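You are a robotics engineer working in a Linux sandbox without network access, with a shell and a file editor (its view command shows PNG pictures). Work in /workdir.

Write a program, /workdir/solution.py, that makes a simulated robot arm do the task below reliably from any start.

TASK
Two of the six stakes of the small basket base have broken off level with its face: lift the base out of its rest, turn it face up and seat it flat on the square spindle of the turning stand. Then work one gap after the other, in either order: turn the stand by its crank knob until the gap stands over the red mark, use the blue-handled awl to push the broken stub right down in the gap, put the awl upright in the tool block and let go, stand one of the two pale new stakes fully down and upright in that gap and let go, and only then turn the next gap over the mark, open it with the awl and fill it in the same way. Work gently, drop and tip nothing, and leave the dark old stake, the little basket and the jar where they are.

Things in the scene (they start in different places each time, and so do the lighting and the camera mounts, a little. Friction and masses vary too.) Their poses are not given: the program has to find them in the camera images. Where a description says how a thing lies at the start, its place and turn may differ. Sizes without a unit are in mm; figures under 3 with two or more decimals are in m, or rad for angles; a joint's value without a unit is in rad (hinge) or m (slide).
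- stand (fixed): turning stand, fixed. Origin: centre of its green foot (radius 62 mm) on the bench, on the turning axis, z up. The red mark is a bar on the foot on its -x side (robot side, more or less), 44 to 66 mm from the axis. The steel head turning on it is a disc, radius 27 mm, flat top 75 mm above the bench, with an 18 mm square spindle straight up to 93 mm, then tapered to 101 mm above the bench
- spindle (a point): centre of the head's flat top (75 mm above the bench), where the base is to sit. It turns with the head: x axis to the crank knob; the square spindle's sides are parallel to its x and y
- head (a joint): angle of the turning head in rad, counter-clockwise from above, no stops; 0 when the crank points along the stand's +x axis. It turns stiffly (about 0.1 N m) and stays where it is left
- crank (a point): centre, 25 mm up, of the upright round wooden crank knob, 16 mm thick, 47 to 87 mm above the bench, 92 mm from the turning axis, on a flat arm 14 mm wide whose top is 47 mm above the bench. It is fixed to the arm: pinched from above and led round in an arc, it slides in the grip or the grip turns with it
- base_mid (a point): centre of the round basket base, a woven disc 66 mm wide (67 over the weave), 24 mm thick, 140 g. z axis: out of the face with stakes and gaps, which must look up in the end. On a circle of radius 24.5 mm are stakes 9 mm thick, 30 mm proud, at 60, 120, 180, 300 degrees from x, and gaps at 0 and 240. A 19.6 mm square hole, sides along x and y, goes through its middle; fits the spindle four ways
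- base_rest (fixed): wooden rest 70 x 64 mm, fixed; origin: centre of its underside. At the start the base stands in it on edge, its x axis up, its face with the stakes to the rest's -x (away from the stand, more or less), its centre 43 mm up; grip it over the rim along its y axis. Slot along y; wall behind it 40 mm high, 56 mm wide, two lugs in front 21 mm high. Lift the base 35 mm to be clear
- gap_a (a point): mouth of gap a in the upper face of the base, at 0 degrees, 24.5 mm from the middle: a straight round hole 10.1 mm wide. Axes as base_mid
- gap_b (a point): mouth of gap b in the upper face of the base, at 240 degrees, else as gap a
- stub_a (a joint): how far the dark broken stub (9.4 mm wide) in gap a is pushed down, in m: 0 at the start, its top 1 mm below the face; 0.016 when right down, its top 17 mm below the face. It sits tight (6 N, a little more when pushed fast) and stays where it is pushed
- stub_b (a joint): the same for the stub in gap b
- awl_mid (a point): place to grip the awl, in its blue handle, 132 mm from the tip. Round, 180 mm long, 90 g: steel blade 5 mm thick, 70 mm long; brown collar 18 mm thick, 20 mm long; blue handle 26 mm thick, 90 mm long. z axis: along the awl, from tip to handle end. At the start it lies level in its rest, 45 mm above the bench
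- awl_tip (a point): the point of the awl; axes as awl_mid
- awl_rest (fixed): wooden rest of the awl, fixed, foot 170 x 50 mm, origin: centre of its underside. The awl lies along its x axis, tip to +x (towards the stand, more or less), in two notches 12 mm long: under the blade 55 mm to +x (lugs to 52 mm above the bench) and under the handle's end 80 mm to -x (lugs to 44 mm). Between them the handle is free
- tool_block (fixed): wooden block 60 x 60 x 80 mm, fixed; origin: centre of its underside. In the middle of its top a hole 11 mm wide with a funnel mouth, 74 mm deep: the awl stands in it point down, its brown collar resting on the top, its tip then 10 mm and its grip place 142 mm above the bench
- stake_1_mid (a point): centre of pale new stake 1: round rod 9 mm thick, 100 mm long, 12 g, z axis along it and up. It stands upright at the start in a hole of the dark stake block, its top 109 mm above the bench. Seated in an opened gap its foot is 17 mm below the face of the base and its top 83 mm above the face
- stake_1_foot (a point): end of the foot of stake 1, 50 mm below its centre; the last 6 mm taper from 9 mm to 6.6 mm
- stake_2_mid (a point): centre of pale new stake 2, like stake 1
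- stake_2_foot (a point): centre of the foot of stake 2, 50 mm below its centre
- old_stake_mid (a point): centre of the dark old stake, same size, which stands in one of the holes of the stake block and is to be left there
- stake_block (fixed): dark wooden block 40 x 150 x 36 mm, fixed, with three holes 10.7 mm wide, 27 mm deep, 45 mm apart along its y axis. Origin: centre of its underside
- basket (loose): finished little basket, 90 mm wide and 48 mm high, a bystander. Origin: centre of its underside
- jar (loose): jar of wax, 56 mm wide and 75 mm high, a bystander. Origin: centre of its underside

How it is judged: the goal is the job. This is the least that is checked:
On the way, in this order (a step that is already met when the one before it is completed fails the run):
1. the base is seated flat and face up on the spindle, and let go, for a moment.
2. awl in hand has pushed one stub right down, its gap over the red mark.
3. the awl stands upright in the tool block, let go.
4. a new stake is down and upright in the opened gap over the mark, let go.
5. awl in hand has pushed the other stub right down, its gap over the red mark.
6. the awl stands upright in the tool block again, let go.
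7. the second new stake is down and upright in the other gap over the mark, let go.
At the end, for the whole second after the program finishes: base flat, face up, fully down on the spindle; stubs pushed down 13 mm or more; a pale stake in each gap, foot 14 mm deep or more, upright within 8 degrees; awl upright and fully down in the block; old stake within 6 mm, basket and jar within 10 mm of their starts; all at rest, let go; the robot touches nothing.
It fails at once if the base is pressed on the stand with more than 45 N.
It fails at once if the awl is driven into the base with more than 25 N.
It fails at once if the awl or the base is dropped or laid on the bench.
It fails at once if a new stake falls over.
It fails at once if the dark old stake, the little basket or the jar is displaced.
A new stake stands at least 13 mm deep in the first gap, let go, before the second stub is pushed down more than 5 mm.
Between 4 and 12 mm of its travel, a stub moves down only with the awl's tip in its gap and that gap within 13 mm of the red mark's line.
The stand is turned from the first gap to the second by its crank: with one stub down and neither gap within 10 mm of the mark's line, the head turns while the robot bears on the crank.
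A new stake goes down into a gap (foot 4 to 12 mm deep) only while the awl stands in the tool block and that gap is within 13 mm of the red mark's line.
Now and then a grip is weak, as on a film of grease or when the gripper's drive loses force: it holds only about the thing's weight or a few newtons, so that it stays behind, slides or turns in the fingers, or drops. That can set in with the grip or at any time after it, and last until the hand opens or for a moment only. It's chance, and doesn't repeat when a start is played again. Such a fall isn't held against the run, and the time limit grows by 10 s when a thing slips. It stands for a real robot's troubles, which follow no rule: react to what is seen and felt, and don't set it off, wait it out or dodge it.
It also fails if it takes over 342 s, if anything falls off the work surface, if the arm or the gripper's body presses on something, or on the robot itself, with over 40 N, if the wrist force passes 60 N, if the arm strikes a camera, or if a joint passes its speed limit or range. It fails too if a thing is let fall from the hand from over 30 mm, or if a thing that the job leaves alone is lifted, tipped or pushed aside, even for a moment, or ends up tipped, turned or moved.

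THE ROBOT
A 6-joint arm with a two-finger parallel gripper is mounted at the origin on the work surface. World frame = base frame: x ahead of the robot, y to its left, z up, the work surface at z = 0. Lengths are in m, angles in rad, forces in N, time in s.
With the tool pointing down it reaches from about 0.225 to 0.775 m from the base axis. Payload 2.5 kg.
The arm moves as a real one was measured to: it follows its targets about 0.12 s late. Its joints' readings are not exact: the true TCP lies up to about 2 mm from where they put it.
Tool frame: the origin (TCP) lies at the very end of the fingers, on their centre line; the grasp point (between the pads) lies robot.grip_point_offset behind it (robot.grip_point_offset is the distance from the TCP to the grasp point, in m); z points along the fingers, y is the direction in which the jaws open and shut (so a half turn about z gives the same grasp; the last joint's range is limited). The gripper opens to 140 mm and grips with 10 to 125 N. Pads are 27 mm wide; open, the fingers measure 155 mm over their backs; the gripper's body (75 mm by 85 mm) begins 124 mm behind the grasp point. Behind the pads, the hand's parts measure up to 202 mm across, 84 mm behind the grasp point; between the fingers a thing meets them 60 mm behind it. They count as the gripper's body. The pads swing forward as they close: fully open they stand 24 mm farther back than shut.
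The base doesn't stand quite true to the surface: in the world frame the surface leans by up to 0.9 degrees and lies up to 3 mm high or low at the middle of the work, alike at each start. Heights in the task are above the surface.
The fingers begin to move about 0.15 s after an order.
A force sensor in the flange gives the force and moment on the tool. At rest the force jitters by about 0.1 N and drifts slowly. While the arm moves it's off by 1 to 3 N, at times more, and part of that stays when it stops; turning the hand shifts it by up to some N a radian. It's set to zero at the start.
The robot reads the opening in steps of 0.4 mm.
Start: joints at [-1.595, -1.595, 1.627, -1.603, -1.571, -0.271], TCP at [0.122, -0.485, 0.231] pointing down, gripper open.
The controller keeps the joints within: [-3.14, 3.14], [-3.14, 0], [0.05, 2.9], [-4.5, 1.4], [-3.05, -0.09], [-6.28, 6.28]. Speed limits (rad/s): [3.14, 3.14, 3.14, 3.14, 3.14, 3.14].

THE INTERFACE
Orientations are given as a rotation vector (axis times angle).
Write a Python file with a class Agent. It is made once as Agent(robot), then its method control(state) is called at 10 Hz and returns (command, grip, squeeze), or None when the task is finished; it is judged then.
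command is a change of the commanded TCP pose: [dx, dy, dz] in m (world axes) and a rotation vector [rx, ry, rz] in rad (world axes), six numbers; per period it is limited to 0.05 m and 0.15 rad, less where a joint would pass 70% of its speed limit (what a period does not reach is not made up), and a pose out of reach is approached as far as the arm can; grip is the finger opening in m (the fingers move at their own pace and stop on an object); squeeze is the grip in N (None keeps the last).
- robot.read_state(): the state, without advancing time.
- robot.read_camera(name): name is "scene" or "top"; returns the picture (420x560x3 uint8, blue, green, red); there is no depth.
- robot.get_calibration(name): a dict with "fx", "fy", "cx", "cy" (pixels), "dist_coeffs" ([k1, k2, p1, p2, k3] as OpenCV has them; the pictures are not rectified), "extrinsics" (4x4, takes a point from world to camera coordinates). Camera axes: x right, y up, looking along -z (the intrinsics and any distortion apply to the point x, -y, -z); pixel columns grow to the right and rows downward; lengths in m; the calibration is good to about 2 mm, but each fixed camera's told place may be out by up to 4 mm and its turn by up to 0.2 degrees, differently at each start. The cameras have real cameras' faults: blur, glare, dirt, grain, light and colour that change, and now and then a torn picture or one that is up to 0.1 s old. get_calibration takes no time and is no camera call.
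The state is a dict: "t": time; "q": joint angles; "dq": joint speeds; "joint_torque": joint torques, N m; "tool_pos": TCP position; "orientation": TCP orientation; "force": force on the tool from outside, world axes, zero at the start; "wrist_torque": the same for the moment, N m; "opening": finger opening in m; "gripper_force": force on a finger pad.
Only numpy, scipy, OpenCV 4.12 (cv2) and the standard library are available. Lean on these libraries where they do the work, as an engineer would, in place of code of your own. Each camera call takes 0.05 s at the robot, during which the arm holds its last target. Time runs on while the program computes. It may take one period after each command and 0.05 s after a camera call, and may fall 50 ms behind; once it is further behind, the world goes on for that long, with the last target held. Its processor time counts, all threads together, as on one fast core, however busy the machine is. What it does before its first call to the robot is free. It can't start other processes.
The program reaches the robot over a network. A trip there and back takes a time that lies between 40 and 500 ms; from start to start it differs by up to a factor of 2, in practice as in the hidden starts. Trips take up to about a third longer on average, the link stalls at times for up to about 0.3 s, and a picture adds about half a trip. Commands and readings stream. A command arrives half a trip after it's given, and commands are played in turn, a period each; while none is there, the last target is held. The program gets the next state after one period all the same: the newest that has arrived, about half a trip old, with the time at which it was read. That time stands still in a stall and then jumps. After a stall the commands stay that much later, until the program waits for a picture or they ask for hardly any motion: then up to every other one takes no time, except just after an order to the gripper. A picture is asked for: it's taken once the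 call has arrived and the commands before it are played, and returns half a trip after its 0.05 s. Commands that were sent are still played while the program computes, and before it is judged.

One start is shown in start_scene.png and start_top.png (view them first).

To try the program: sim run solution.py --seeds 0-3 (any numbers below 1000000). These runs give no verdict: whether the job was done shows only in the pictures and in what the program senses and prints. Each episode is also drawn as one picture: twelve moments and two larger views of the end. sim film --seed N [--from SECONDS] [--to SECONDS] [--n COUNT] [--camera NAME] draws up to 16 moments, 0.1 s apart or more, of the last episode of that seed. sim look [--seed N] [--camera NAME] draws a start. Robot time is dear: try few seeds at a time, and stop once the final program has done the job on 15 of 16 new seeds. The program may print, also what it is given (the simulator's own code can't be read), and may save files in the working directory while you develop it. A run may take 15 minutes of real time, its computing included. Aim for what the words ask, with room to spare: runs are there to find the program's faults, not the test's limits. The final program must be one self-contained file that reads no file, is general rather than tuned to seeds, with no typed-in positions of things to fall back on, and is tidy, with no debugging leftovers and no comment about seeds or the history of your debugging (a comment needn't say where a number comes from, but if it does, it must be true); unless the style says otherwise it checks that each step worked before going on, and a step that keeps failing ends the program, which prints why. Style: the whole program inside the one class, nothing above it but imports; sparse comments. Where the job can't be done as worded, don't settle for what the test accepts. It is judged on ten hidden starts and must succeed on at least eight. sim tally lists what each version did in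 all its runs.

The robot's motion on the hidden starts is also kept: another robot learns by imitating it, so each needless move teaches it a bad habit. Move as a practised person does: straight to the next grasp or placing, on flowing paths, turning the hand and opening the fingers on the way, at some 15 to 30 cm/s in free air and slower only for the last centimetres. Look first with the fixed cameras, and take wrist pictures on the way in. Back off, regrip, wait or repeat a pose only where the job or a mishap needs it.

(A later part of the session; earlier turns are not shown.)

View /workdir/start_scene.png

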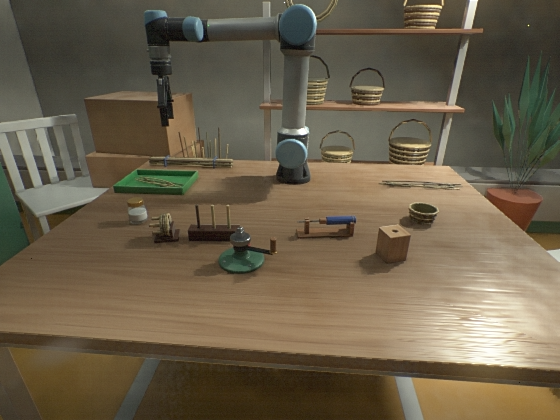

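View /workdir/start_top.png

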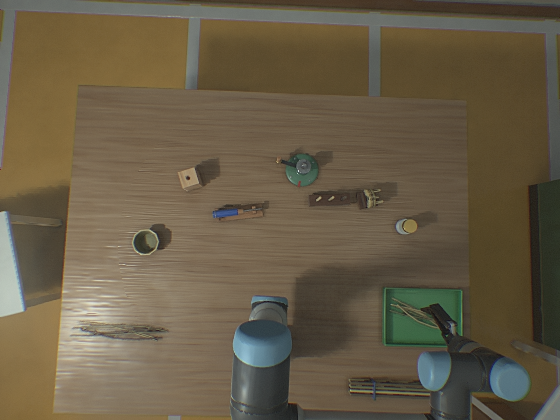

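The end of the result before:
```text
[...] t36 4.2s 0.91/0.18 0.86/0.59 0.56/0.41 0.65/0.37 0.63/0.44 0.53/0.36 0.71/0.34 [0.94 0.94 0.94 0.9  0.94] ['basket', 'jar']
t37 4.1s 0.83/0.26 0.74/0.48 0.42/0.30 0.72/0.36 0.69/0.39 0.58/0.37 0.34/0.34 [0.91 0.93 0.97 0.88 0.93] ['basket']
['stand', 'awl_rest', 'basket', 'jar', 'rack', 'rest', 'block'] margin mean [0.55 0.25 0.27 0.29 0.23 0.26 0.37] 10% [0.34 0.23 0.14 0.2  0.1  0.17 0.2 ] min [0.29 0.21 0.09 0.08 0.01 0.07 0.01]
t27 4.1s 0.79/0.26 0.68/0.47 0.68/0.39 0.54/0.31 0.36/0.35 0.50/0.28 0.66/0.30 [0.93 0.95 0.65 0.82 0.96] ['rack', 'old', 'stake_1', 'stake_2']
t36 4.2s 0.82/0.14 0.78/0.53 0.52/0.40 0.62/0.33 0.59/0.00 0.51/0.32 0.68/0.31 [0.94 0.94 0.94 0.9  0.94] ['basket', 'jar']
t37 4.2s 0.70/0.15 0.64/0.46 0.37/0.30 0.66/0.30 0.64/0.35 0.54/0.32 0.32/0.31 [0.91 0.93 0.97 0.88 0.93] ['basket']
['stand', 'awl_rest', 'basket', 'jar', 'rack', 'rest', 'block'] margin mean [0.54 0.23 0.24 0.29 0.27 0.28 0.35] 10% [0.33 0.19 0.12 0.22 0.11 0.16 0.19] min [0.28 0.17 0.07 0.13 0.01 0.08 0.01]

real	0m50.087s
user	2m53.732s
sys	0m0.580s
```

```bash
cd /workdir && export OMP_NUM_THREADS=1; python - <<'E'
import pickle
G=pickle.load(open('dev/gt0.pkl','rb')); S=pickle.load(open('dev/surveys.pkl','rb'))
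for f in S:
    if f[5:8] in('t36','t37'): G[f]=S[f]
pickle.dump(G,open('dev/gt0.pkl','wb'))
s=open('solution.py').read()
old=s[s.index('        found.sort('):s.index('    def explain')]
new='''        found.sort(key=lambda c: -c[0])
        self.note("second", [c[0] for c in found if np.linalg.norm(c[1][:2] - found[0][1][:2]) > 30][:1])
        return [c for k, c in enumerate(found)
                if c[0] > found[0][0] - 0.15 and all(np.linalg.norm(c[1][:2] - better[1][:2]) > 20 for better in found[:k])][:4]

'''
s=s.replace(old,new)
s=s.replace('"""Score and place (x, y, yaw) at which the parts look most like the pictures, anywhere in reach."""','"""Scores and places (x, y, yaw) at which the parts look most like the pictures: the best and its close rivals."""')
s=s.replace("np.radians(np.arange(0, 360, step))), T)","np.radians(np.arange(0, 360, step)))[0], T)")
old=s[s.index('            score, places[name] = self.search(free'):s.index('            if name == "stand":\n                point')]
new='''            models[name] = lambda x, parts=parts: self.put(self.flat(*x[:3]), parts)
            rivals = self.search(free, parts, np.radians(yaws), towards)
            self.note("found", name, rivals[0][1], rivals[0][0])
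            if len(rivals) > 1:
                views = [(self.cams[n], pic, []) for n, pic in pics.items()]
                fits = [self.fit(views, models[name], place, [1, 1, 0.02], [4, 4, 0.08], 3) for _, place in rivals]
                self.note("rivals", name, [(round(s, 2), round(float(q), 2)) for (s, _), (_, q) in zip(rivals, fits)])
                rivals = [(score - 0.15 * np.log(1.01 - quality), place) for (score, _), (place, quality) in zip(rivals, fits)]
            places[name] = max(rivals, key=lambda c: c[0])[1]
'''
s=s.replace(old,new)
s=s.replace("self.FLOOR * own","0.25 * own").replace("    FLOOR = 0.1\n","")
open('solution.py','w').write(s)
E
sed -i "s/,diff)$/,diff)+str([n[1:] for n in N if n[0]=='rivals'])/; s/min(r\[4\]\[0\])<.05/min(r[4][0])<.15/" dev/stat.py; python dev/stat.py
python - <<'E'
import cProfile,pstats,pickle,glob,sys
sys.path.insert(0,'dev')
from off import *
a=Agent(Fake(pickle.load(open(glob.glob('data/t12*')[0],'rb'))))
cProfile.run('a.survey()','/tmp/p'); pstats.Stats('/tmp/p').sort_stats('cumtime').print_stats(18)
E
```

```text
s11 4.3s 0.81/0.52 0.80/0.58 0.61/0.47 0.58/0.41 0.58/0.43 0.43/0.35 0.52/0.24 [0.93 0.93 0.96 0.81 0.96] [][('basket', [(0.61, 0.84), (0.47, 0.57)]), ('rest', [(0.43, 0.74), (0.35, 0.71), (0.32, 0.57)])]
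s1_ 4.1s 0.70/0.21 0.78/0.56 0.62/0.37 0.69/0.32 0.55/0.44 0.63/0.36 0.58/0.26 [0.93 0.94 0.96 0.91 0.94] [][('rack', [(0.55, 0.92), (0.44, 0.4)])]
s3_ 4.2s 0.86/0.24 0.80/0.54 0.61/0.35 0.60/0.30 0.52/0.40 0.57/0.00 0.69/0.30 [0.92 0.96 0.96 0.86 0.94] [][('rack', [(0.52, 0.86), (0.4, 0.49)])]
s6_ 4.2s 0.81/0.48 0.72/0.45 0.58/0.36 0.62/0.29 0.46/0.36 0.52/0.27 0.62/0.25 [0.95 0.94 0.96 0.87 0.96] [][('rack', [(0.46, 0.91), (0.36, 0.36), (0.35, 0.44)])]
s8_ 4.3s 0.86/0.26 0.79/0.57 0.73/0.37 0.69/0.34 0.54/0.40 0.41/0.34 0.68/0.29 [0.93 0.95 0.95 0.88 0.95] [][('rack', [(0.54, 0.87), (0.4, 0.58)]), ('rest', [(0.41, 0.75), (0.34, 0.45), (0.3, 0.71), (0.29, 0.64)])]
t15 4.2s 0.77/0.23 0.78/0.54 0.52/0.38 0.69/0.31 0.52/0.39 0.53/0.31 0.64/0.36 [0.93 0.95 0.95 0.85 0.96] [][('basket', [(0.52, 0.83), (0.38, 0.64)]), ('rack', [(0.52, 0.86), (0.39, 0.61), (0.39, 0.33)])]
t16 4.0s 0.78/0.15 0.77/0.53 0.58/0.31 0.54/0.30 0.60/0.46 0.43/0.26 0.58/0.00 [0.91 0.91 0.95 0.9  0.95] [][('rack', [(0.6, 0.85), (0.46, 0.06)])]
t18 4.1s 0.83/0.16 0.75/0.49 0.48/0.40 0.56/0.32 0.54/0.35 0.49/0.31 0.76/0.35 [0.94 0.9  0.92 0.88 0.97] [][('basket', [(0.48, 0.81), (0.4, -0.07)])]
t26 4.4s 0.74/0.11 0.72/0.51 0.43/0.34 0.49/0.35 0.57/0.00 0.52/0.29 0.71/0.37 [0.91 0.85 0.94 0.87 0.95] [][('basket', [(0.43, 0.82), (0.34, 0.64), (0.29, 0.42)]), ('jar', [(0.49, 0.84), (0.35, -0.15)])]
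t27 4.2s 0.84/0.31 0.73/0.50 0.71/0.40 0.56/0.32 0.37/0.37 0.52/0.31 0.69/0.30 [0.93 0.95 0.96 0.91 0.96] [][('rack', [(0.37, 0.4), (0.37, 0.91), (0.36, 0.19), (0.34, 0.51)])]
t29 4.3s 0.84/0.21 0.77/0.56 0.64/0.40 0.69/0.29 0.55/0.41 0.58/0.00 0.63/0.29 [0.94 0.93 0.97 0.89 0.96] [][('rack', [(0.55, 0.91), (0.41, 0.38)])]
t33 4.0s 0.77/0.16 0.80/0.53 0.56/0.34 0.47/0.35 0.60/0.45 0.47/0.28 0.51/0.32 [0.92 0.93 0.93 0.89 0.95] [][('jar', [(0.47, 0.79), (0.35, -0.11), (0.34, 0.47)])]
t36 4.3s 0.86/0.15 0.81/0.56 0.54/0.40 0.63/0.34 0.61/0.00 0.52/0.34 0.69/0.32 [0.94 0.94 0.94 0.9  0.94] [][('basket', [(0.54, 0.83), (0.4, 0.08), (0.4, 0.28)])]
t37 4.4s 0.75/0.19 0.68/0.43 0.39/0.30 0.69/0.32 0.66/0.36 0.56/0.34 0.33/0.32 [0.91 0.93 0.97 0.88 0.93] [][('basket', [(0.39, 0.82), (0.3, 0.51), (0.28, 0.41)]), ('block', [(0.33, 0.9), (0.32, 0.5)])]
t39 4.2s 0.80/0.43 0.77/0.52 0.72/0.34 0.64/0.30 0.64/0.56 0.56/0.28 0.54/0.34 [0.91 0.93 0.97 0.86 0.95] [][('rack', [(0.64, 0.89), (0.56, 0.78)])]
t41 4.3s 0.82/0.24 0.82/0.55 0.69/0.36 0.58/0.34 0.61/0.43 0.46/0.35 0.56/0.28 [0.91 0.94 0.93 0.88 0.96] [][]
['stand', 'awl_rest', 'basket', 'jar', 'rack', 'rest', 'block'] margin mean [0.56 0.24 0.25 0.29 0.25 0.26 0.36] 10% [0.33 0.21 0.14 0.21 0.11 0.17 0.2 ] min [0.29 0.2  0.08 0.12 0.01 0.08 0.01]
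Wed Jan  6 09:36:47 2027    /tmp/p

         998573 function calls (998517 primitive calls) in 4.482 seconds

   Ordered by: cumulative time
   List reduced from 319 to 18 due to restriction <18>

   ncalls  tottime  percall  cumtime  percall filename:lineno(function)
        1    0.000    0.000    4.482    4.482 {built-in method builtins.exec}
        1    0.000    0.000    4.481    4.481 <string>:1(<module>)
        1    0.007    0.007    4.481    4.481 /workdir/solution.py:693(survey)
        7    0.002    0.000    2.882    0.412 /workdir/solution.py:1058(search)
      272    0.003    0.000    2.876    0.011 /workdir/solution.py:1063(best_near)
      272    0.080    0.000    2.855    0.010 /workdir/solution.py:1028(match_both)
      546    0.029    0.000    1.951    0.004 /workdir/solution.py:1011(likeness)
     1092    1.269    0.001    1.269    0.001 {matchTemplate}
       20    0.001    0.000    1.214    0.061 /workdir/solution.py:730(refit)
       20    0.061    0.003    1.194    0.060 /workdir/solution.py:1119(fit)
     5186    0.015    0.000    0.862    0.000 /workdir/solution.py:1157(project)
     5186    0.776    0.000    0.776    0.000 {projectPoints}
     1753    0.198    0.000    0.616    0.000 /workdir/solution.py:1175(draw)
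      130    0.182    0.001    0.431    0.003 /workdir/solution.py:1075(explain)
    26865    0.373    0.000    0.373    0.000 {method 'reduce' of 'numpy.ufunc' objects}
      732    0.071    0.000    0.362    0.000 /workdir/solution.py:1003(painted)
     3171    0.047    0.000    0.211    0.000 /workdir/solution.py:1211(rod)
      290    0.002    0.000    0.165    0.001 /workdir/solution.py:1247(stand_parts)
```

```bash
cd /workdir && export OMP_NUM_THREADS=1; cp dev/surveys.pkl dev/gt0.pkl; sed -i "s#data/t%d_%d#data/u%d_%d#" dev/grab.py; sim run dev/grab.py --seeds 60-89 | tail -1; sed -i "s/ or min(r\[4\]\[0\])<.15//" dev/stat.py; python dev/stat.py | cut -c1-260
```

View /workdir/pics/b0.png

View /workdir/pics/b1.png

```text
30 run
u42 4.8s 0.83/0.60 0.78/0.52 0.57/0.38 0.72/0.30 0.55/0.00 0.55/0.30 0.67/0.00 [0.93 0.92 0.96 0.87 0.95] ['new'][]
u43 4.6s 0.80/0.20 0.79/0.55 0.64/0.37 0.62/0.32 0.63/0.47 0.45/0.30 0.39/0.34 [0.92 0.93 0.92 0.84 0.95] ['new'][('rest', [(0.45, 0.76), (0.33, 0.49), (0.3, 0.31)]), ('block', [(0.39, 0.9), (0.34, 0.49)])]
u44 4.4s 0.84/0.27 0.80/0.56 0.73/0.40 0.60/0.33 0.62/0.45 0.52/0.34 0.77/0.27 [0.94 0.94 0.94 0.84 0.97] ['new'][]
u45 4.6s 0.79/0.16 0.79/0.54 0.57/0.33 0.60/0.31 0.63/0.47 0.56/0.45 0.62/0.31 [0.93 0.9  0.95 0.9  0.97] ['new'][('rest', [(0.56, 0.77), (0.45, 0.62)])]
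u46 4.5s 0.78/0.25 0.68/0.49 0.66/0.35 0.53/0.32 0.46/0.00 0.57/0.28 0.62/0.30 [0.9  0.92 0.96 0.9  0.96] ['new'][('stand', [(0.78, 0.8), (0.64, 0.63)])]
u47 4.3s 0.82/0.45 0.81/0.60 0.73/0.34 0.66/0.30 0.71/0.47 0.59/0.36 0.69/0.00 [0.93 0.93 0.98 0.87 0.93] ['new'][]
u48 4.4s 0.83/0.26 0.82/0.56 0.70/0.40 0.63/0.36 0.70/0.46 0.60/0.29 0.54/0.27 [0.93 0.93 0.94 0.83 0.94] ['new'][]
u49 4.4s 0.80/0.16 0.62/0.40 0.42/0.25 0.58/0.30 0.48/0.35 0.45/0.28 0.57/0.41 [0.92 0.93 0.94 0.87 0.96] ['new'][('rack', [(0.48, 0.88), (0.35, 0.29)])]
u50 4.6s 0.85/0.29 0.71/0.48 0.61/0.36 0.61/0.30 0.60/0.37 0.52/0.42 0.67/0.00 [0.95 0.96 0.97 0.89 0.97] ['new'][('rest', [(0.52, 0.82), (0.42, 0.47)])]
u51 4.7s 0.77/0.44 0.74/0.51 0.63/0.34 0.58/0.35 0.53/0.39 0.49/0.31 0.32/0.31 [0.89 0.92 0.87 0.86 0.95] ['new'][('rack', [(0.53, 0.49), (0.39, 0.52)]), ('block', [(0.32, 0.86), (0.31, 0.48), (0.24, 0.26)])]
u52 4.4s 0.84/0.20 0.76/0.50 0.65/0.41 0.64/0.32 0.64/0.00 0.55/0.32 0.62/0.00 [0.93 0.93 0.96 0.85 0.94] ['new'][]
u53 4.3s 0.76/0.13 0.79/0.52 0.38/0.37 0.62/0.31 0.64/0.39 0.49/0.27 0.49/0.28 [0.94 0.94 0.97 0.9  0.93] ['new'][('basket', [(0.38, 0.78), (0.37, 0.63)])]
u54 4.4s 0.79/0.34 0.77/0.57 0.59/0.46 0.55/0.38 0.52/0.39 0.58/0.00 0.55/0.28 [0.95 0.94 0.97 0.88 0.94] ['new'][('basket', [(0.59, 0.4), (0.46, 0.53)]), ('rack', [(0.52, 0.83), (0.39, 0.57), (0.39, 0.36)])]
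u55 4.6s 0.84/0.48 0.72/0.51 0.40/0.37 0.66/0.32 0.54/0.00 0.40/0.31 0.49/0.40 [0.92 0.94 0.95 0.88 0.96] ['new'][('basket', [(0.4, 0.84), (0.37, 0.47), (0.31, 0.34)]), ('rest', [(0.4, 0.8), (0.31, 0.74), (0.3, 0.68)]), ('block', [(0.49, 0.95), (0.4, 0.52)])]
u56 4.4s 0.80/0.43 0.79/0.54 0.58/0.41 0.68/0.31 0.62/0.39 0.50/0.28 0.67/0.00 [0.91 0.94 0.98 0.79 0.94] ['new'][]
u57 4.4s 0.83/0.23 0.69/0.50 0.60/0.37 0.60/0.31 0.41/0.00 0.54/0.32 0.48/0.19 [0.94 0.93 0.97 0.88 0.96] ['new'][]
u58 4.4s 0.81/0.26 0.72/0.58 0.65/0.36 0.69/0.33 0.60/0.47 0.62/0.00 0.52/0.29 [0.92 0.93 0.96 0.89 0.96] ['new'][]
u59 4.3s 0.84/0.17 0.78/0.52 0.54/0.33 0.59/0.32 0.53/0.44 0.55/0.29 0.76/0.27 [0.92 0.92 0.95 0.91 0.95] ['new'][('rack', [(0.53, 0.87), (0.44, 0.49), (0.42, 0.52), (0.38, -0.15)])]
u60 4.7s 0.84/0.17 0.70/0.45 0.45/0.40 0.62/0.29 0.45/0.38 0.58/0.32 0.70/0.35 [0.94 0.92 0.97 0.92 0.96] ['new'][('basket', [(0.45, 0.85), (0.4, 0.52)]), ('rack', [(0.45, 0.9), (0.38, 0.23), (0.36, 0.44)])]
u61 4.4s 0.78/0.21 0.80/0.57 0.66/0.37 0.57/0.33 0.61/0.40 0.50/0.31 0.73/0.41 [0.93 0.9  0.97 0.86 0.96] ['new'][]
u62 4.5s 0.79/0.20 0.74/0.51 0.55/0.38 0.66/0.34 0.66/0.47 0.58/0.35 0.52/0.29 [0.92 0.94 0.96 0.86 0.96] ['new'][]
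u63 4.2s 0.75/0.25 0.77/0.54 0.67/0.34 0.61/0.33 0.65/0.40 0.55/0.30 0.35/0.30 [0.9  0.9  0.97 0.86 0.95] ['new'][('block', [(0.35, 0.5), (0.3, 0.94), (0.27, 0.63)])]
u64 4.3s 0.80/0.50 0.77/0.57 0.69/0.36 0.61/0.31 0.69/0.45 0.48/0.29 0.56/0.30 [0.88 0.92 0.97 0.78 0.95] ['new'][]
u65 4.3s 0.80/0.25 0.73/0.50 0.65/0.39 0.57/0.31 0.42/0.29 0.49/0.30 0.60/0.34 [0.92 0.95 0.92 0.87 0.96] ['new'][('rack', [(0.42, 0.82), (0.29, 0.37)])]
u66 4.3s 0.82/0.17 0.78/0.60 0.51/0.35 0.64/0.28 0.53/0.42 0.63/0.00 0.50/0.28 [0.91 0.95 0.96 0.89 0.95] ['new'][('rack', [(0.53, 0.88), (0.42, 0.51)])]
u67 4.5s 0.84/0.27 0.79/0.53 0.69/0.36 0.67/0.31 0.56/0.42 0.50/0.28 0.67/0.28 [0.93 0.93 0.93 0.88 0.95] ['new'][('rack', [(0.56, 0.82), (0.42, 0.49)])]
u68 4.2s 0.85/0.46 0.62/0.44 0.40/0.36 0.68/0.31 0.52/0.00 0.62/0.00 0.69/0.28 [0.94 0.91 0.96 0.91 0.96] ['new'][('basket', [(0.4, 0.5), (0.36, 0.79)])]
u69 4.3s 0.77/0.19 0.73/0.56 0.58/0.35 0.63/0.34 0.43/0.00 0.42/0.31 0.67/0.30 [0.93 0.94 0.97 0.89 0.97] ['new'][('rest', [(0.42, 0.82), (0.31, 0.74)])]
u70 4.4s 0.82/0.29 0.76/0.53 0.63/0.36 0.63/0.34 0.46/0.35 0.48/0.30 0.40/0.28 [0.92 0.92 0.97 0.92 0.96] ['new'][('rack', [(0.46, 0.91), (0.35, 0.23), (0.34, -0.08), (0.32, -0.15)]), ('block', [(0.4, 0.94), (0.28, -0.13), (0.28, -0.53)])]
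u71 4.3s 0.81/0.30 0.77/0.54 0.74/0.38 0.54/0.35 0.54/0.39 0.52/0.36 0.58/0.00 [0.93 0.91 0.98 0.89 0.94] ['new'][]
['stand', 'awl_rest', 'basket', 'jar', 'rack', 'rest', 'block'] margin mean [0.54 0.24 0.24 0.29 0.25 0.26 0.35] 10% [0.33 0.2  0.13 0.22 0.11 0.15 0.18] min [0.23 0.14 0.   0.12 0.01 0.08 0.01]
```

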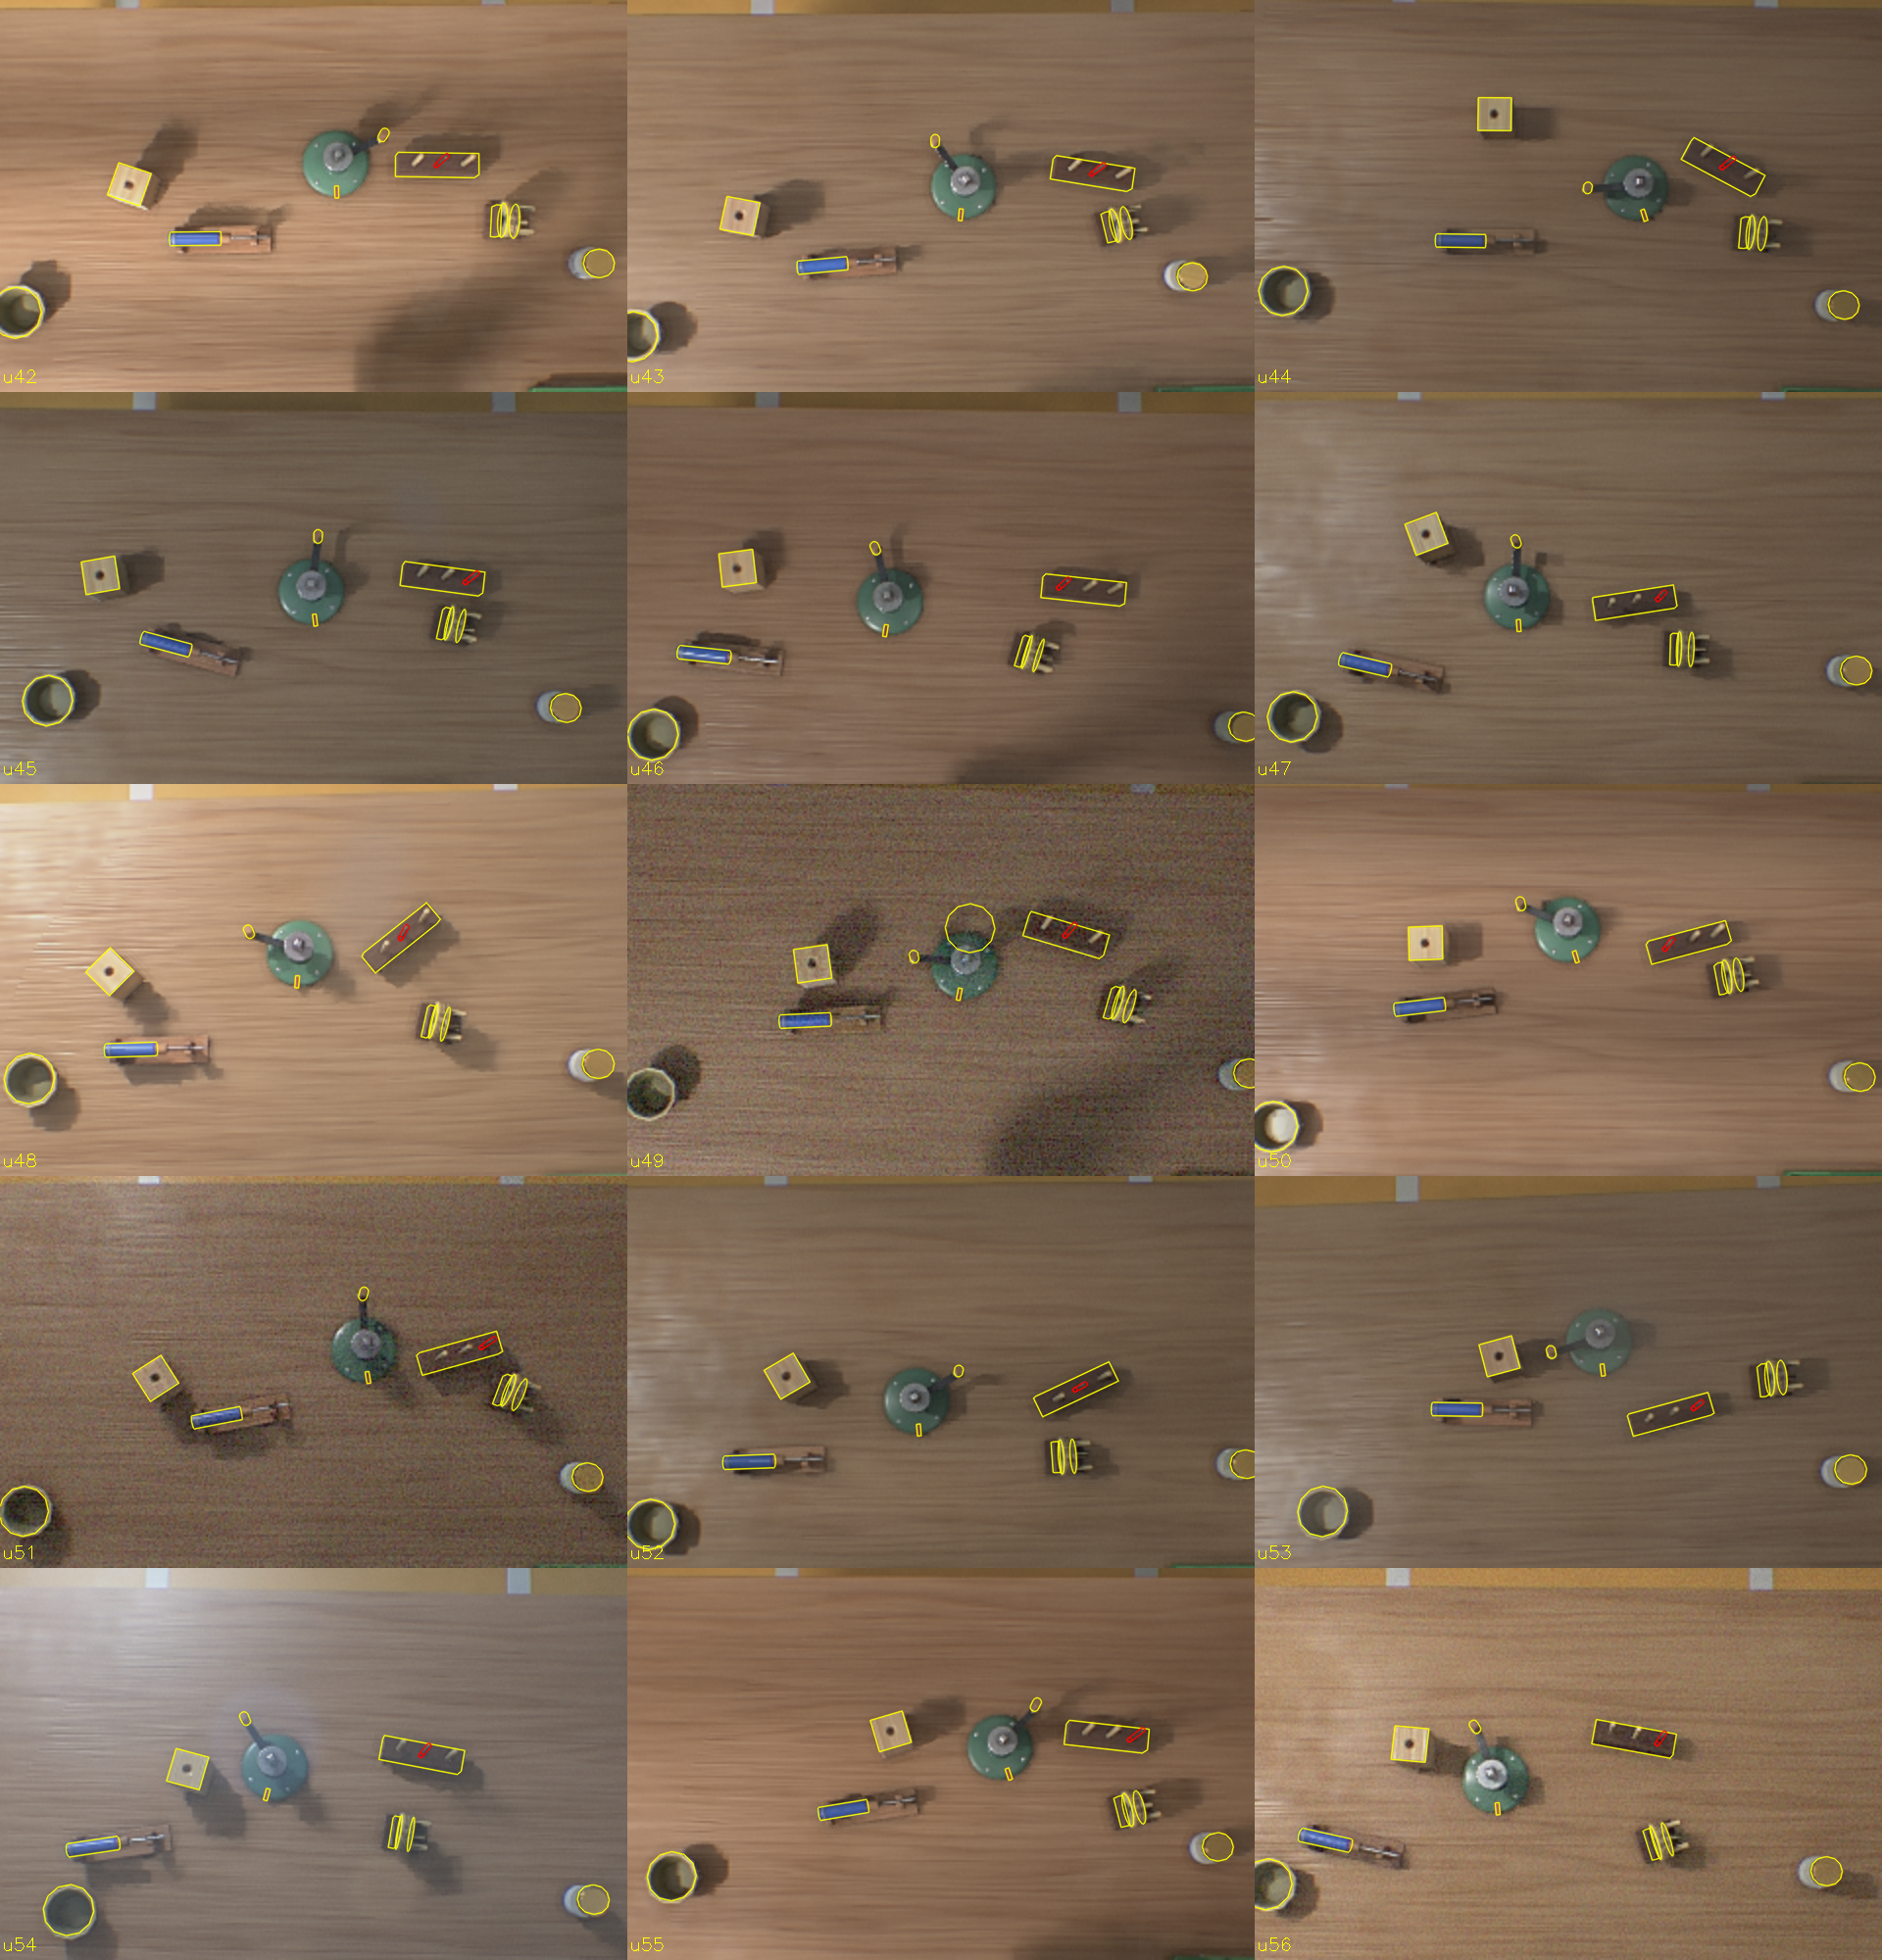

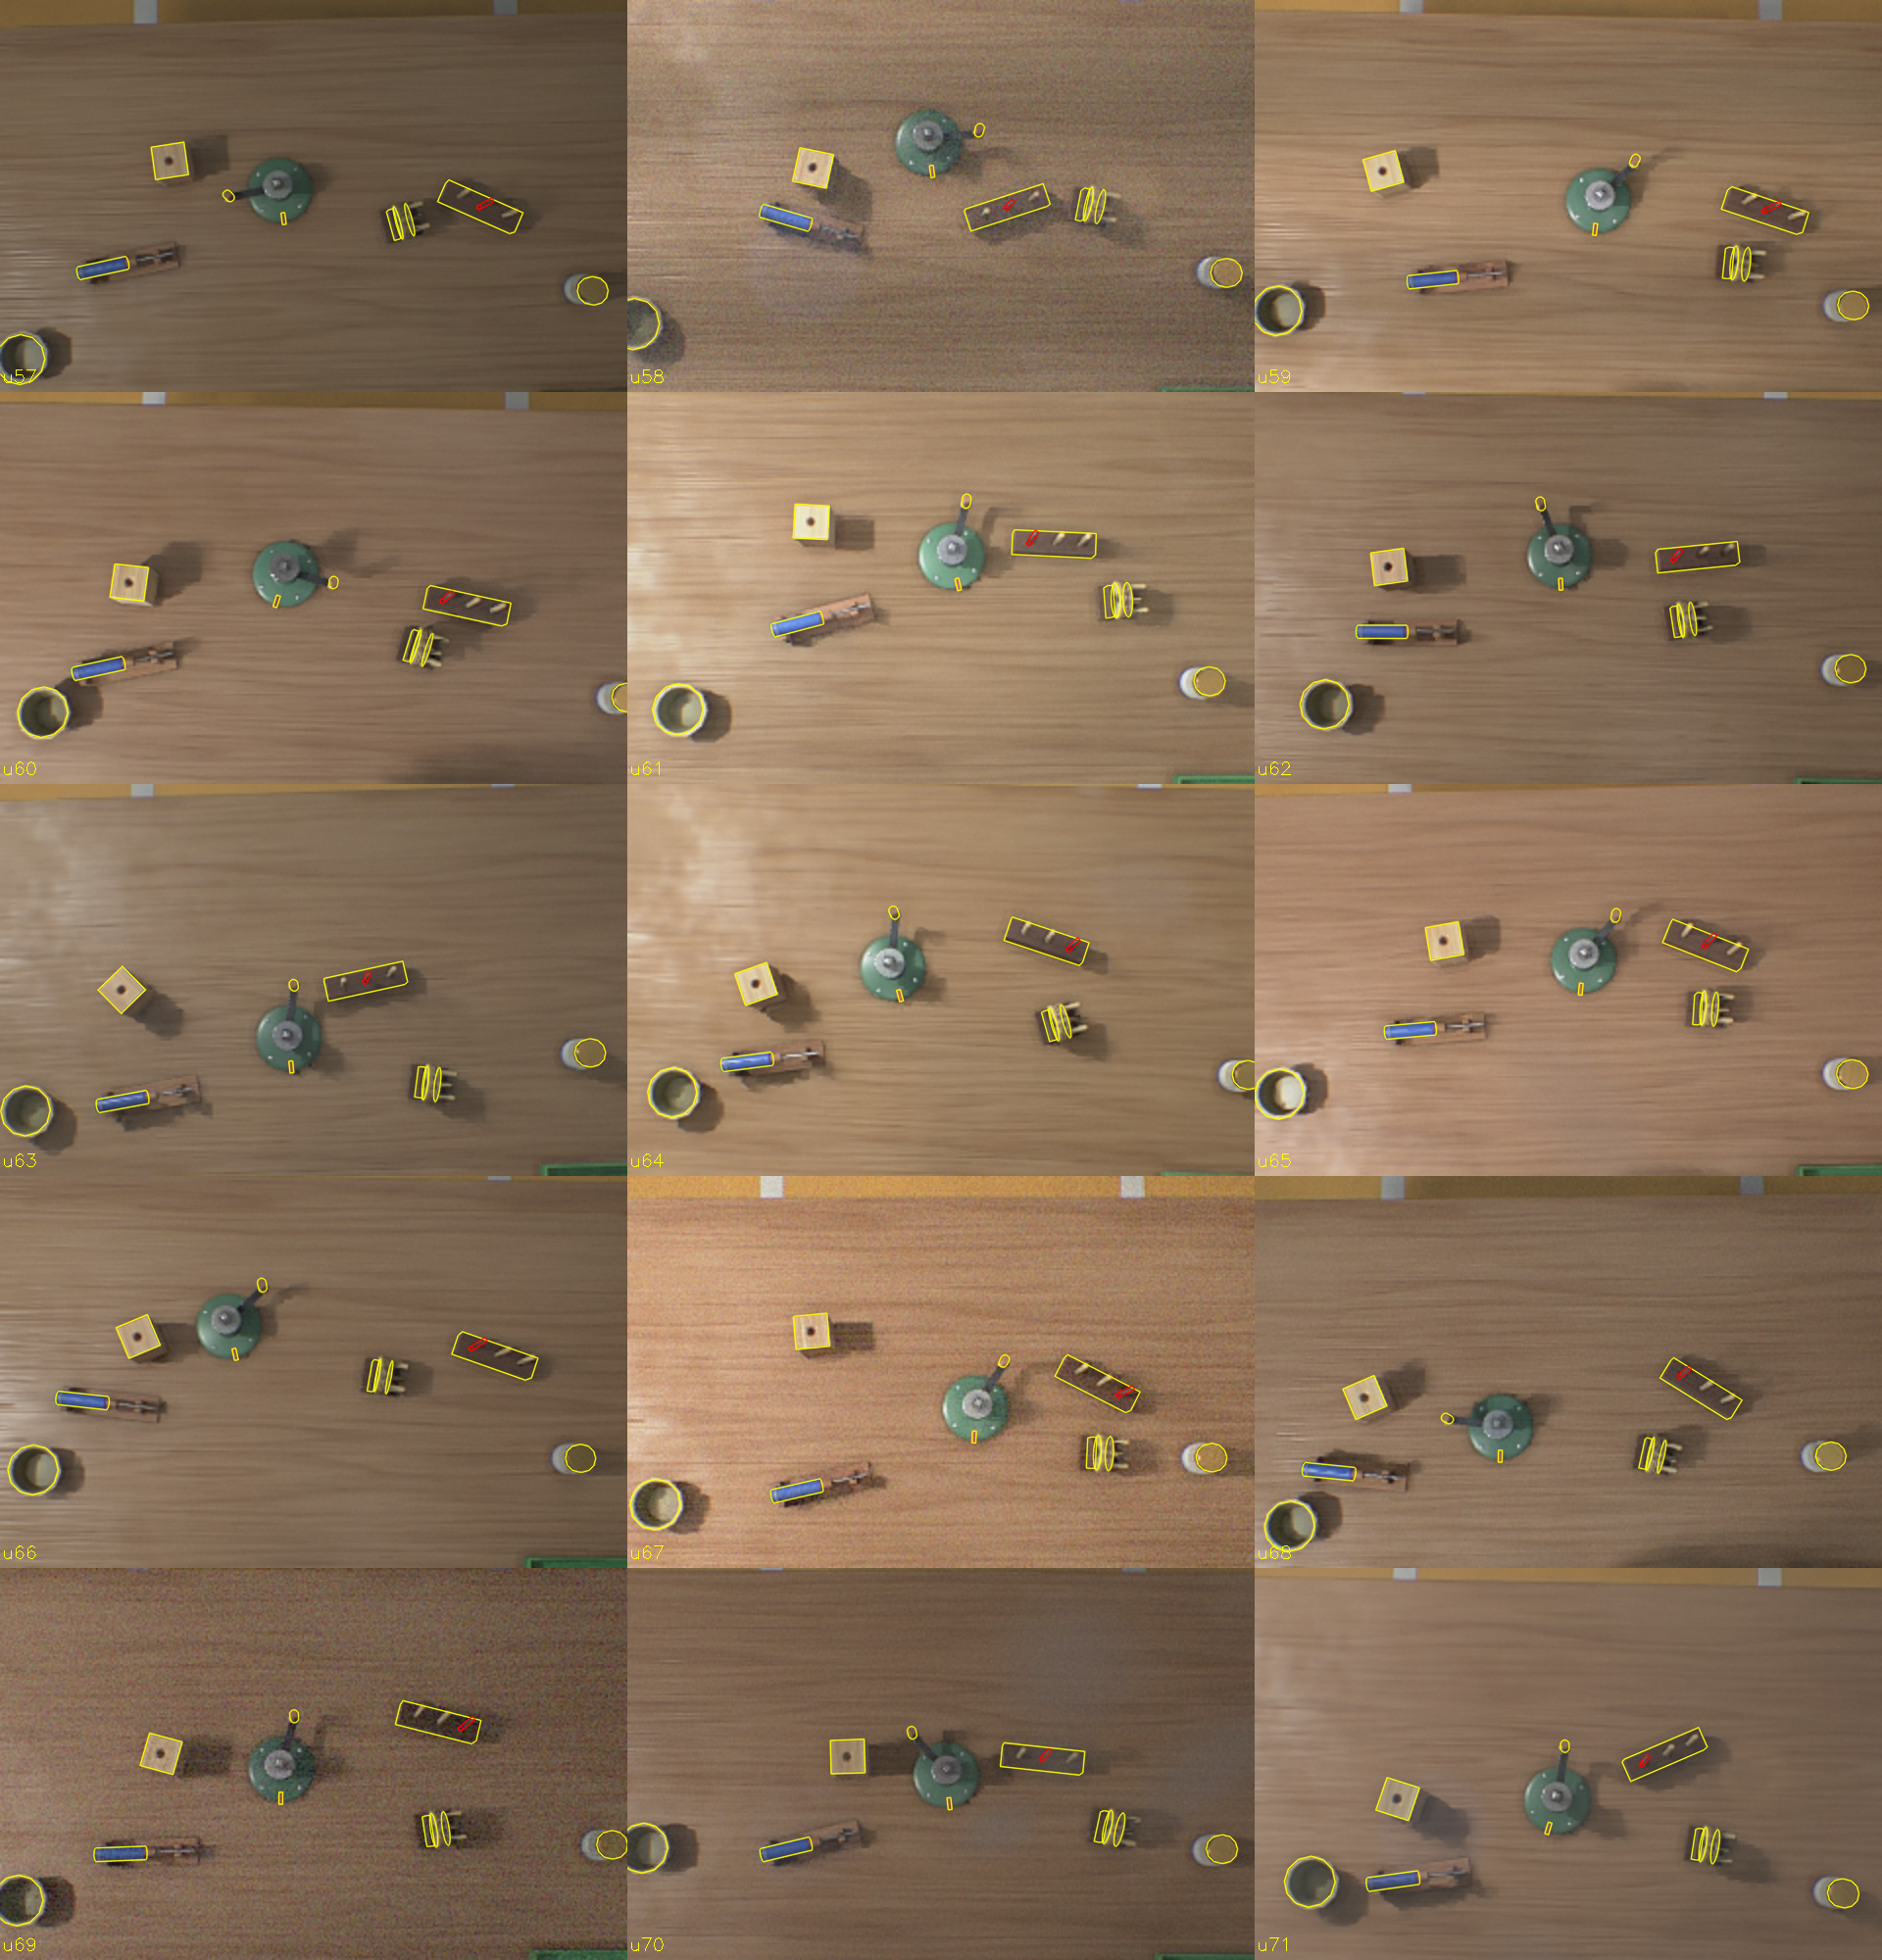

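```bash
cd /workdir && export OMP_NUM_THREADS=1; cp dev/surveys.pkl dev/gt0.pkl; sed -i 's/(0, 1, 0), 140, 2.5)/(0, 1, 0), 156, 3)/; s/self.grid((1.5, 0, 0)/self.grid((1.4, 0, 0)/; s/(-420, -140, 140, 420)/(-468, -156, 156, 468)/; s/block=(-.35, -.07, .01)/block=(-.15, -.07, .015)/' solution.py; python dev/stat.py | cut -c1-260
cat > dev/dry.py <<'E'
import pickle,glob,cv2,numpy as np,sys,time,os
sys.path.insert(0,'.');sys.path.insert(0,'dev')
from solution import Agent
from off import Fake
from multiprocessing import Pool
np.set_printoptions(precision=0,suppress=True,linewidth=220)
G=pickle.load(open('dev/surveys.pkl','rb'))
class Dry(Agent):
    def survey(s): s.__dict__.update(pickle.loads(pickle.dumps(s.gt)))
    def register_hand(s): s.doubt=np.eye(3)
    def check_work(s): pass
    def check_standing(s,p): pass
    def pictures(s,*a): return {'scene':0}
    def inspect(s,c): s.shaken=False
    def felt(s): return s.goal.copy()
    def grip_is_weak(s): return False
    def close(s,sq,m=None):
        s.state['opening']=.015 if s.next_step().__name__=='turn_stand' else .07; s.opening=0; yield
    def let_go(s,o): s.opening=o; yield
    def lower(s,over,zones,*a):
        z={'base':87,'awl':10}.get(s.held,82); s.leave=np.zeros(3)
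        yield from s.follow([over(z)],100); return z,True
    def push_stub(s,over):
        yield from s.follow([over(82)],100); s.leave=47*s.UP
def solid(a,ignore):
    P=[]
    for n,T in a.things.items():
        if n in ignore: continue
        if n=='block':
            e=np.linspace(-30,30,13); pts=[(x,y,z) for x in e for y in e for z in (40,60,70,80) if z==80 or max(abs(x),abs(y))==30]
        elif n in('old','stake_1','stake_2'): pts=[a.polar(4.5,t,z) for t in np.arange(8)*np.pi/4 for z in range(20,101,5)]
        elif n=='awl': pts=[a.polar(13 if z>=90 else 9 if z>=70 else 2.5,t,z) for t in np.arange(12)*np.pi/6 for z in range(0,181,5)]
        elif n=='rack': pts=[(x,y,36) for x in np.linspace(-20,20,9) for y in np.linspace(-75,75,31)]
        elif n=='jar': pts=[a.polar(28,t,z) for t in np.arange(24)*np.pi/12 for z in (40,60,75)]
        elif n=='basket': pts=[a.polar(45,t,48) for t in np.arange(36)*np.pi/18]
        elif n=='base': pts=[a.polar(24.5+4.5*k,t,z) for t in np.radians([60,120,180,300]) for k in(-1,1) for z in (22,32,42)]+[a.polar(33,t,12) for t in np.arange(24)*np.pi/12]
        elif n=='stand': pts=[a.polar(92,a.crank,z)+a.polar(8,t) for t in np.arange(8)*np.pi/4 for z in (60,75,87)]; n='knob'
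        else: continue
        if n not in ignore: P.append((n,a.apply(T,pts)))
    return P
def room(a,w,ignore):
    h=w/2; H=np.linalg.inv(a.hand(a.goal))
    boxes=[(13.5,h,h+8,-14,19-a.setback(w)),(13.5,h,h+12,-46,-14),(19,h+10,h+32,-80,-46),(19,20,(h+96)/2+6,-112,-80),(19,0,64,-150,-112),(38,0,43,-190,-124),(45,0,45,-330,-190)]
    best=(999,'')
    for n,p in solid(a,ignore):
        p=a.apply(H,p); x,y,z=abs(p[:,0]),abs(p[:,1]),p[:,2]
        for k,(X,y0,y1,z0,z1) in enumerate(boxes):
            D=np.c_[x-X,np.maximum(y0-y,y-y1),np.maximum(z0-z,z-z1)]; d=(np.linalg.norm(np.maximum(D,0),axis=1)+np.minimum(D.max(1),0)).min()
            best=min(best,(d,n+str(k)))
    return best
def one(f):
    d=pickle.load(open(f,'rb')); a=Dry(Fake(d)); a.gt=G[f]; st=dict(d['state']); st['q']=np.array(st['q']); a.state=st; st['opening']=.14
    last=np.array(a.arm(a.goal)[0]); q=st['q'].copy(); sign=np.array([1,-1,-1,-1,1,1]); W={}; Q=[]; n=0; S=0; w=140; az=a.goal[3]; turned=0
    try:
      for _ in a.job:
        n+=1; ang,stretch,_=a.arm(a.goal); dq=a.wrap(np.array(ang)-last); last=np.array(ang); q=q+dq*SIGN; st['q']=q; Q.append(q); S=max(S,stretch); turned+=abs(a.goal[3]-az); az=a.goal[3]
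        step=a.next_step(); step=step.__name__[:4] if step else 'end'
        tw=a.WIDTH[a.held] if a.held else a.opening or (16 if step=='turn' else w); w+=np.clip(tw-w,-9,9)
        tgt={'seat':'base','turn':'knob','open':'awl','stow':'awl'}.get(step)
        ign=[tgt]+[k for k in a.things if k in('awl','base','stake_1','stake_2') and np.linalg.norm(a.apply(a.things[k],a.grip_point(k))-a.goal[:3])<45]
        if np.linalg.norm(a.things['stand'][:3,3]+a.polar(92,a.crank,80)-a.goal[:3])<40 and not a.held: ign.append('knob')
        r=room(a,w,ign); key=step+str(len(a.gaps))+('h' if a.held else '')
        if r[0]<W.get(key,(99,))[0]: W[key]=(r[0],r[1],n)
    except a.Failure as e: W['FAIL']=(-99,str(e),n)
    Q=np.array(Q); return f,n,S,Q.min(0),Q.max(0),W,turned
# joint signs from a live log
d=pickle.load(open('runs/r_217.pkl','rb')); a=Agent(Fake(d)); L=d['log']
A=np.unwrap([a.arm(l[1])[0] for l in L],axis=0); Qs=np.array([l[0]['q'] for l in L]); SIGN=np.sign([np.corrcoef(A[:-4,k],Qs[4:,k])[0,1] for k in range(6)])
with Pool(4) as p: R=p.map(one,[f for f in sorted(G) if len(sys.argv)<2 or f[5:8] in sys.argv[1:]])
for f,n,S,lo,hi,W,t in R:
    bad={k:'%.0f %s @%d'%v for k,v in W.items() if v[0]<10}
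    if bad or S>790: print(f[5:8],n,'%.0f'%S,bad)
np.set_printoptions(precision=2); print(np.min([r[3] for r in R],0),np.max([r[4] for r in R],0),'periods',np.mean([r[1] for r in R]),'turn',np.mean([r[6] for r in R]))
E
time python dev/dry.py
```

```text
['stand', 'awl_rest', 'basket', 'jar', 'rack', 'rest', 'block'] margin mean [0.53 0.24 0.24 0.29 0.21 0.26 0.31] 10% [0.31 0.19 0.11 0.22 0.12 0.15 0.11] min [0.18 0.14 0.   0.11 0.   0.08 0.01]
s0_ 480 722 {'fill2': '9 awl0 @218', 'fill1': '9 awl0 @417'}
s10 505 739 {'turn2': '9 block0 @131', 'open2': '9 block0 @135', 'fill2': '10 awl0 @228', 'turn1': '9 block0 @305', 'fill1': '10 awl0 @430'}
s11 500 803 {'fill2': '9 awl0 @235', 'fill1': '9 awl0 @431'}
s1_ 500 677 {'fill2': '10 awl0 @216', 'fill1': '9 awl0 @424'}
s2_ 523 724 {'fill2': '10 awl0 @235', 'fill1': '9 awl0 @453'}
s3_ 515 725 {'fill2': '10 awl0 @228', 'fill1': '10 awl0 @440'}
s4_ 519 742 {'fill2': '9 awl0 @245', 'fill1': '9 awl0 @451'}
s5_ 504 730 {'fill2': '9 awl0 @224', 'fill1': '9 awl0 @429'}
s6_ 492 781 {'fill2': '9 awl0 @229', 'fill1': '9 awl0 @431'}
s7_ 531 723 {'fill2': '9 awl0 @237', 'fill1': '9 awl0 @451'}
s8_ 516 773 {'fill2': '9 awl0 @226', 'fill1': '9 awl0 @440'}
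s9_ 478 759 {'turn2': '5 block0 @124', 'open2': '8 block0 @131', 'fill2': '9 awl0 @223', 'turn1': '5 block0 @297', 'fill1': '9 awl0 @415'}
t12 527 731 {'fill2': '10 awl0 @235', 'fill1': '9 awl0 @452'}
t13 493 693 {'fill2': '9 awl0 @220', 'fill1': '9 awl0 @420'}
t14 495 699 {'fill2': '10 awl0 @221', 'fill1': '9 awl0 @417'}
t15 502 782 {'fill2': '9 awl0 @230', 'fill1': '9 awl0 @433'}
t16 537 687 {'fill2': '9 awl0 @237', 'fill1': '10 awl0 @461'}
t17 497 772 {'fill2': '9 awl0 @229', 'fill1': '9 awl0 @431'}
t18 515 738 {'fill2': '10 awl0 @246', 'fill1': '9 awl0 @448'}
t19 489 767 {'fill1': '10 awl0 @422'}
t20 523 719 {'fill2': '9 awl0 @235', 'fill1': '10 awl0 @457'}
t21 480 801 {'fill2': '9 awl0 @228', 'fill1': '9 awl0 @417'}
t22 512 725 {'fill2': '9 awl0 @220', 'fill1': '9 awl0 @431'}
t23 529 767 {'fill2': '9 awl0 @243', 'fill1': '9 awl0 @463'}
t24 532 754 {'fill2': '9 awl0 @239', 'fill1': '9 awl0 @454'}
t25 491 678 {'fill2': '9 awl0 @228', 'fill1': '10 awl0 @428'}
t26 498 691 {'fill2': '10 awl0 @229', 'fill1': '10 awl0 @428'}
t27 499 794 {'fill2': '9 awl0 @231', 'fill1': '9 awl0 @433'}
t28 493 737 {'fill2': '9 awl0 @230', 'fill1': '9 awl0 @430'}
t29 492 721 {'fill2': '9 awl0 @227', 'fill1': '9 awl0 @424'}
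t30 491 693 {'fill2': '10 awl0 @222', 'fill1': '9 awl0 @422'}
t31 480 720 {'turn2': '3 block0 @122', 'open2': '7 block0 @130', 'fill2': '9 awl0 @220', 'turn1': '3 block0 @295', 'fill1': '9 awl0 @413'}
t32 506 664 {'fill2': '10 awl0 @227', 'fill1': '9 awl0 @437'}
t33 529 715 {'fill2': '10 awl0 @236', 'fill1': '10 awl0 @452'}
t34 501 705 {'fill2': '10 awl0 @220', 'fill1': '10 awl0 @428'}
t35 493 734 {'fill2': '10 awl0 @234', 'fill1': '9 awl0 @431'}
t36 537 706 {'fill1': '9 awl0 @465'}
t37 509 699 {'fill2': '10 awl0 @232', 'fill1': '9 awl0 @441'}
t38 509 721 {'fill2': '9 awl0 @233', 'fill1': '9 awl0 @432'}
t39 492 743 {'fill2': '9 awl0 @216'}
t40 515 747 {'fill1': '9 awl0 @442'}
t41 517 684 {'fill2': '10 awl0 @233', 'fill1': '10 awl0 @448'}
u42 522 791 {'fill2': '9 awl0 @236', 'fill1': '9 awl0 @451'}
u43 527 749 {'fill2': '9 awl0 @230', 'fill1': '9 awl0 @450'}
u44 515 764 {'fill2': '9 awl0 @239', 'fill1': '9 awl0 @449'}
u45 529 731 {'seat0': '10 old2 @49', 'fill2': '9 awl0 @243', 'fill1': '10 awl0 @459'}
u46 525 760 {'fill2': '10 awl0 @231', 'fill1': '9 awl0 @446'}
u47 488 737 {'fill2': '9 awl0 @231', 'fill1': '9 awl0 @426'}
u48 536 727 {'fill2': '9 awl0 @241', 'fill1': '9 awl0 @462'}
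u49 516 717 {'fill2': '10 awl0 @235', 'fill1': '9 awl0 @445'}
u50 496 792 {'fill2': '9 awl0 @224', 'fill1': '10 awl0 @428'}
u51 525 734 {'fill1': '10 awl0 @458'}
u52 505 684 {'fill2': '9 awl0 @224', 'fill1': '9 awl0 @431'}
u53 484 806 {'fill2': '9 awl0 @228', 'fill1': '9 awl0 @426'}
u54 486 703 {'turn2': '6 block0 @128', 'open2': '4 block0 @129', 'fill2': '9 awl0 @222', 'turn1': '4 block0 @289', 'fill1': '9 awl0 @414'}
u55 484 795 {'fill2': '9 awl0 @225', 'fill1': '9 awl0 @422'}
u56 483 752 {'open2': '10 block0 @135', 'turn1': '10 block0 @290', 'fill1': '9 awl0 @417'}
u57 518 708 {'fill2': '9 awl0 @229', 'fill1': '9 awl0 @441'}
u58 494 758 {'fill2': '9 awl0 @237', 'fill1': '9 awl0 @432'}
u59 532 700 {'fill1': '10 awl0 @453'}
u60 528 700 {'fill2': '9 awl0 @238', 'fill1': '10 awl0 @452'}
u61 495 778 {'fill2': '10 awl0 @223', 'fill1': '9 awl0 @429'}
u62 516 721 {'fill2': '10 awl0 @231', 'fill1': '9 awl0 @444'}
u63 511 637 {'fill2': '9 awl0 @237', 'fill1': '9 awl0 @442'}
u64 491 720 {'fill2': '9 awl0 @218', 'fill1': '9 awl0 @422'}
u65 496 692 {'fill2': '10 awl0 @223', 'fill1': '10 awl0 @425'}
u66 527 773 {'fill1': '9 awl0 @443'}
u67 503 687 {'fill2': '10 awl0 @223', 'fill1': '10 awl0 @435'}
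u68 537 756 {'fill2': '9 awl0 @236', 'fill1': '9 awl0 @459'}
u69 494 684 {'fill2': '10 awl0 @218', 'fill1': '9 awl0 @424'}
u70 479 684 {'fill2': '10 awl0 @226', 'fill1': '10 awl0 @415'}
u71 512 660 {'fill2': '9 awl0 @231', 'fill1': '9 awl0 @440'}
[-1.22 -1.59 -0.72 -4.47 -2.88 -4.37] [ 2.19  1.21  1.63 -1.3  -0.58  4.48] periods 506.94444444444446 turn 8.519581820647396

real	0m52.822s
user	3m5.089s
sys	0m2.580s
```

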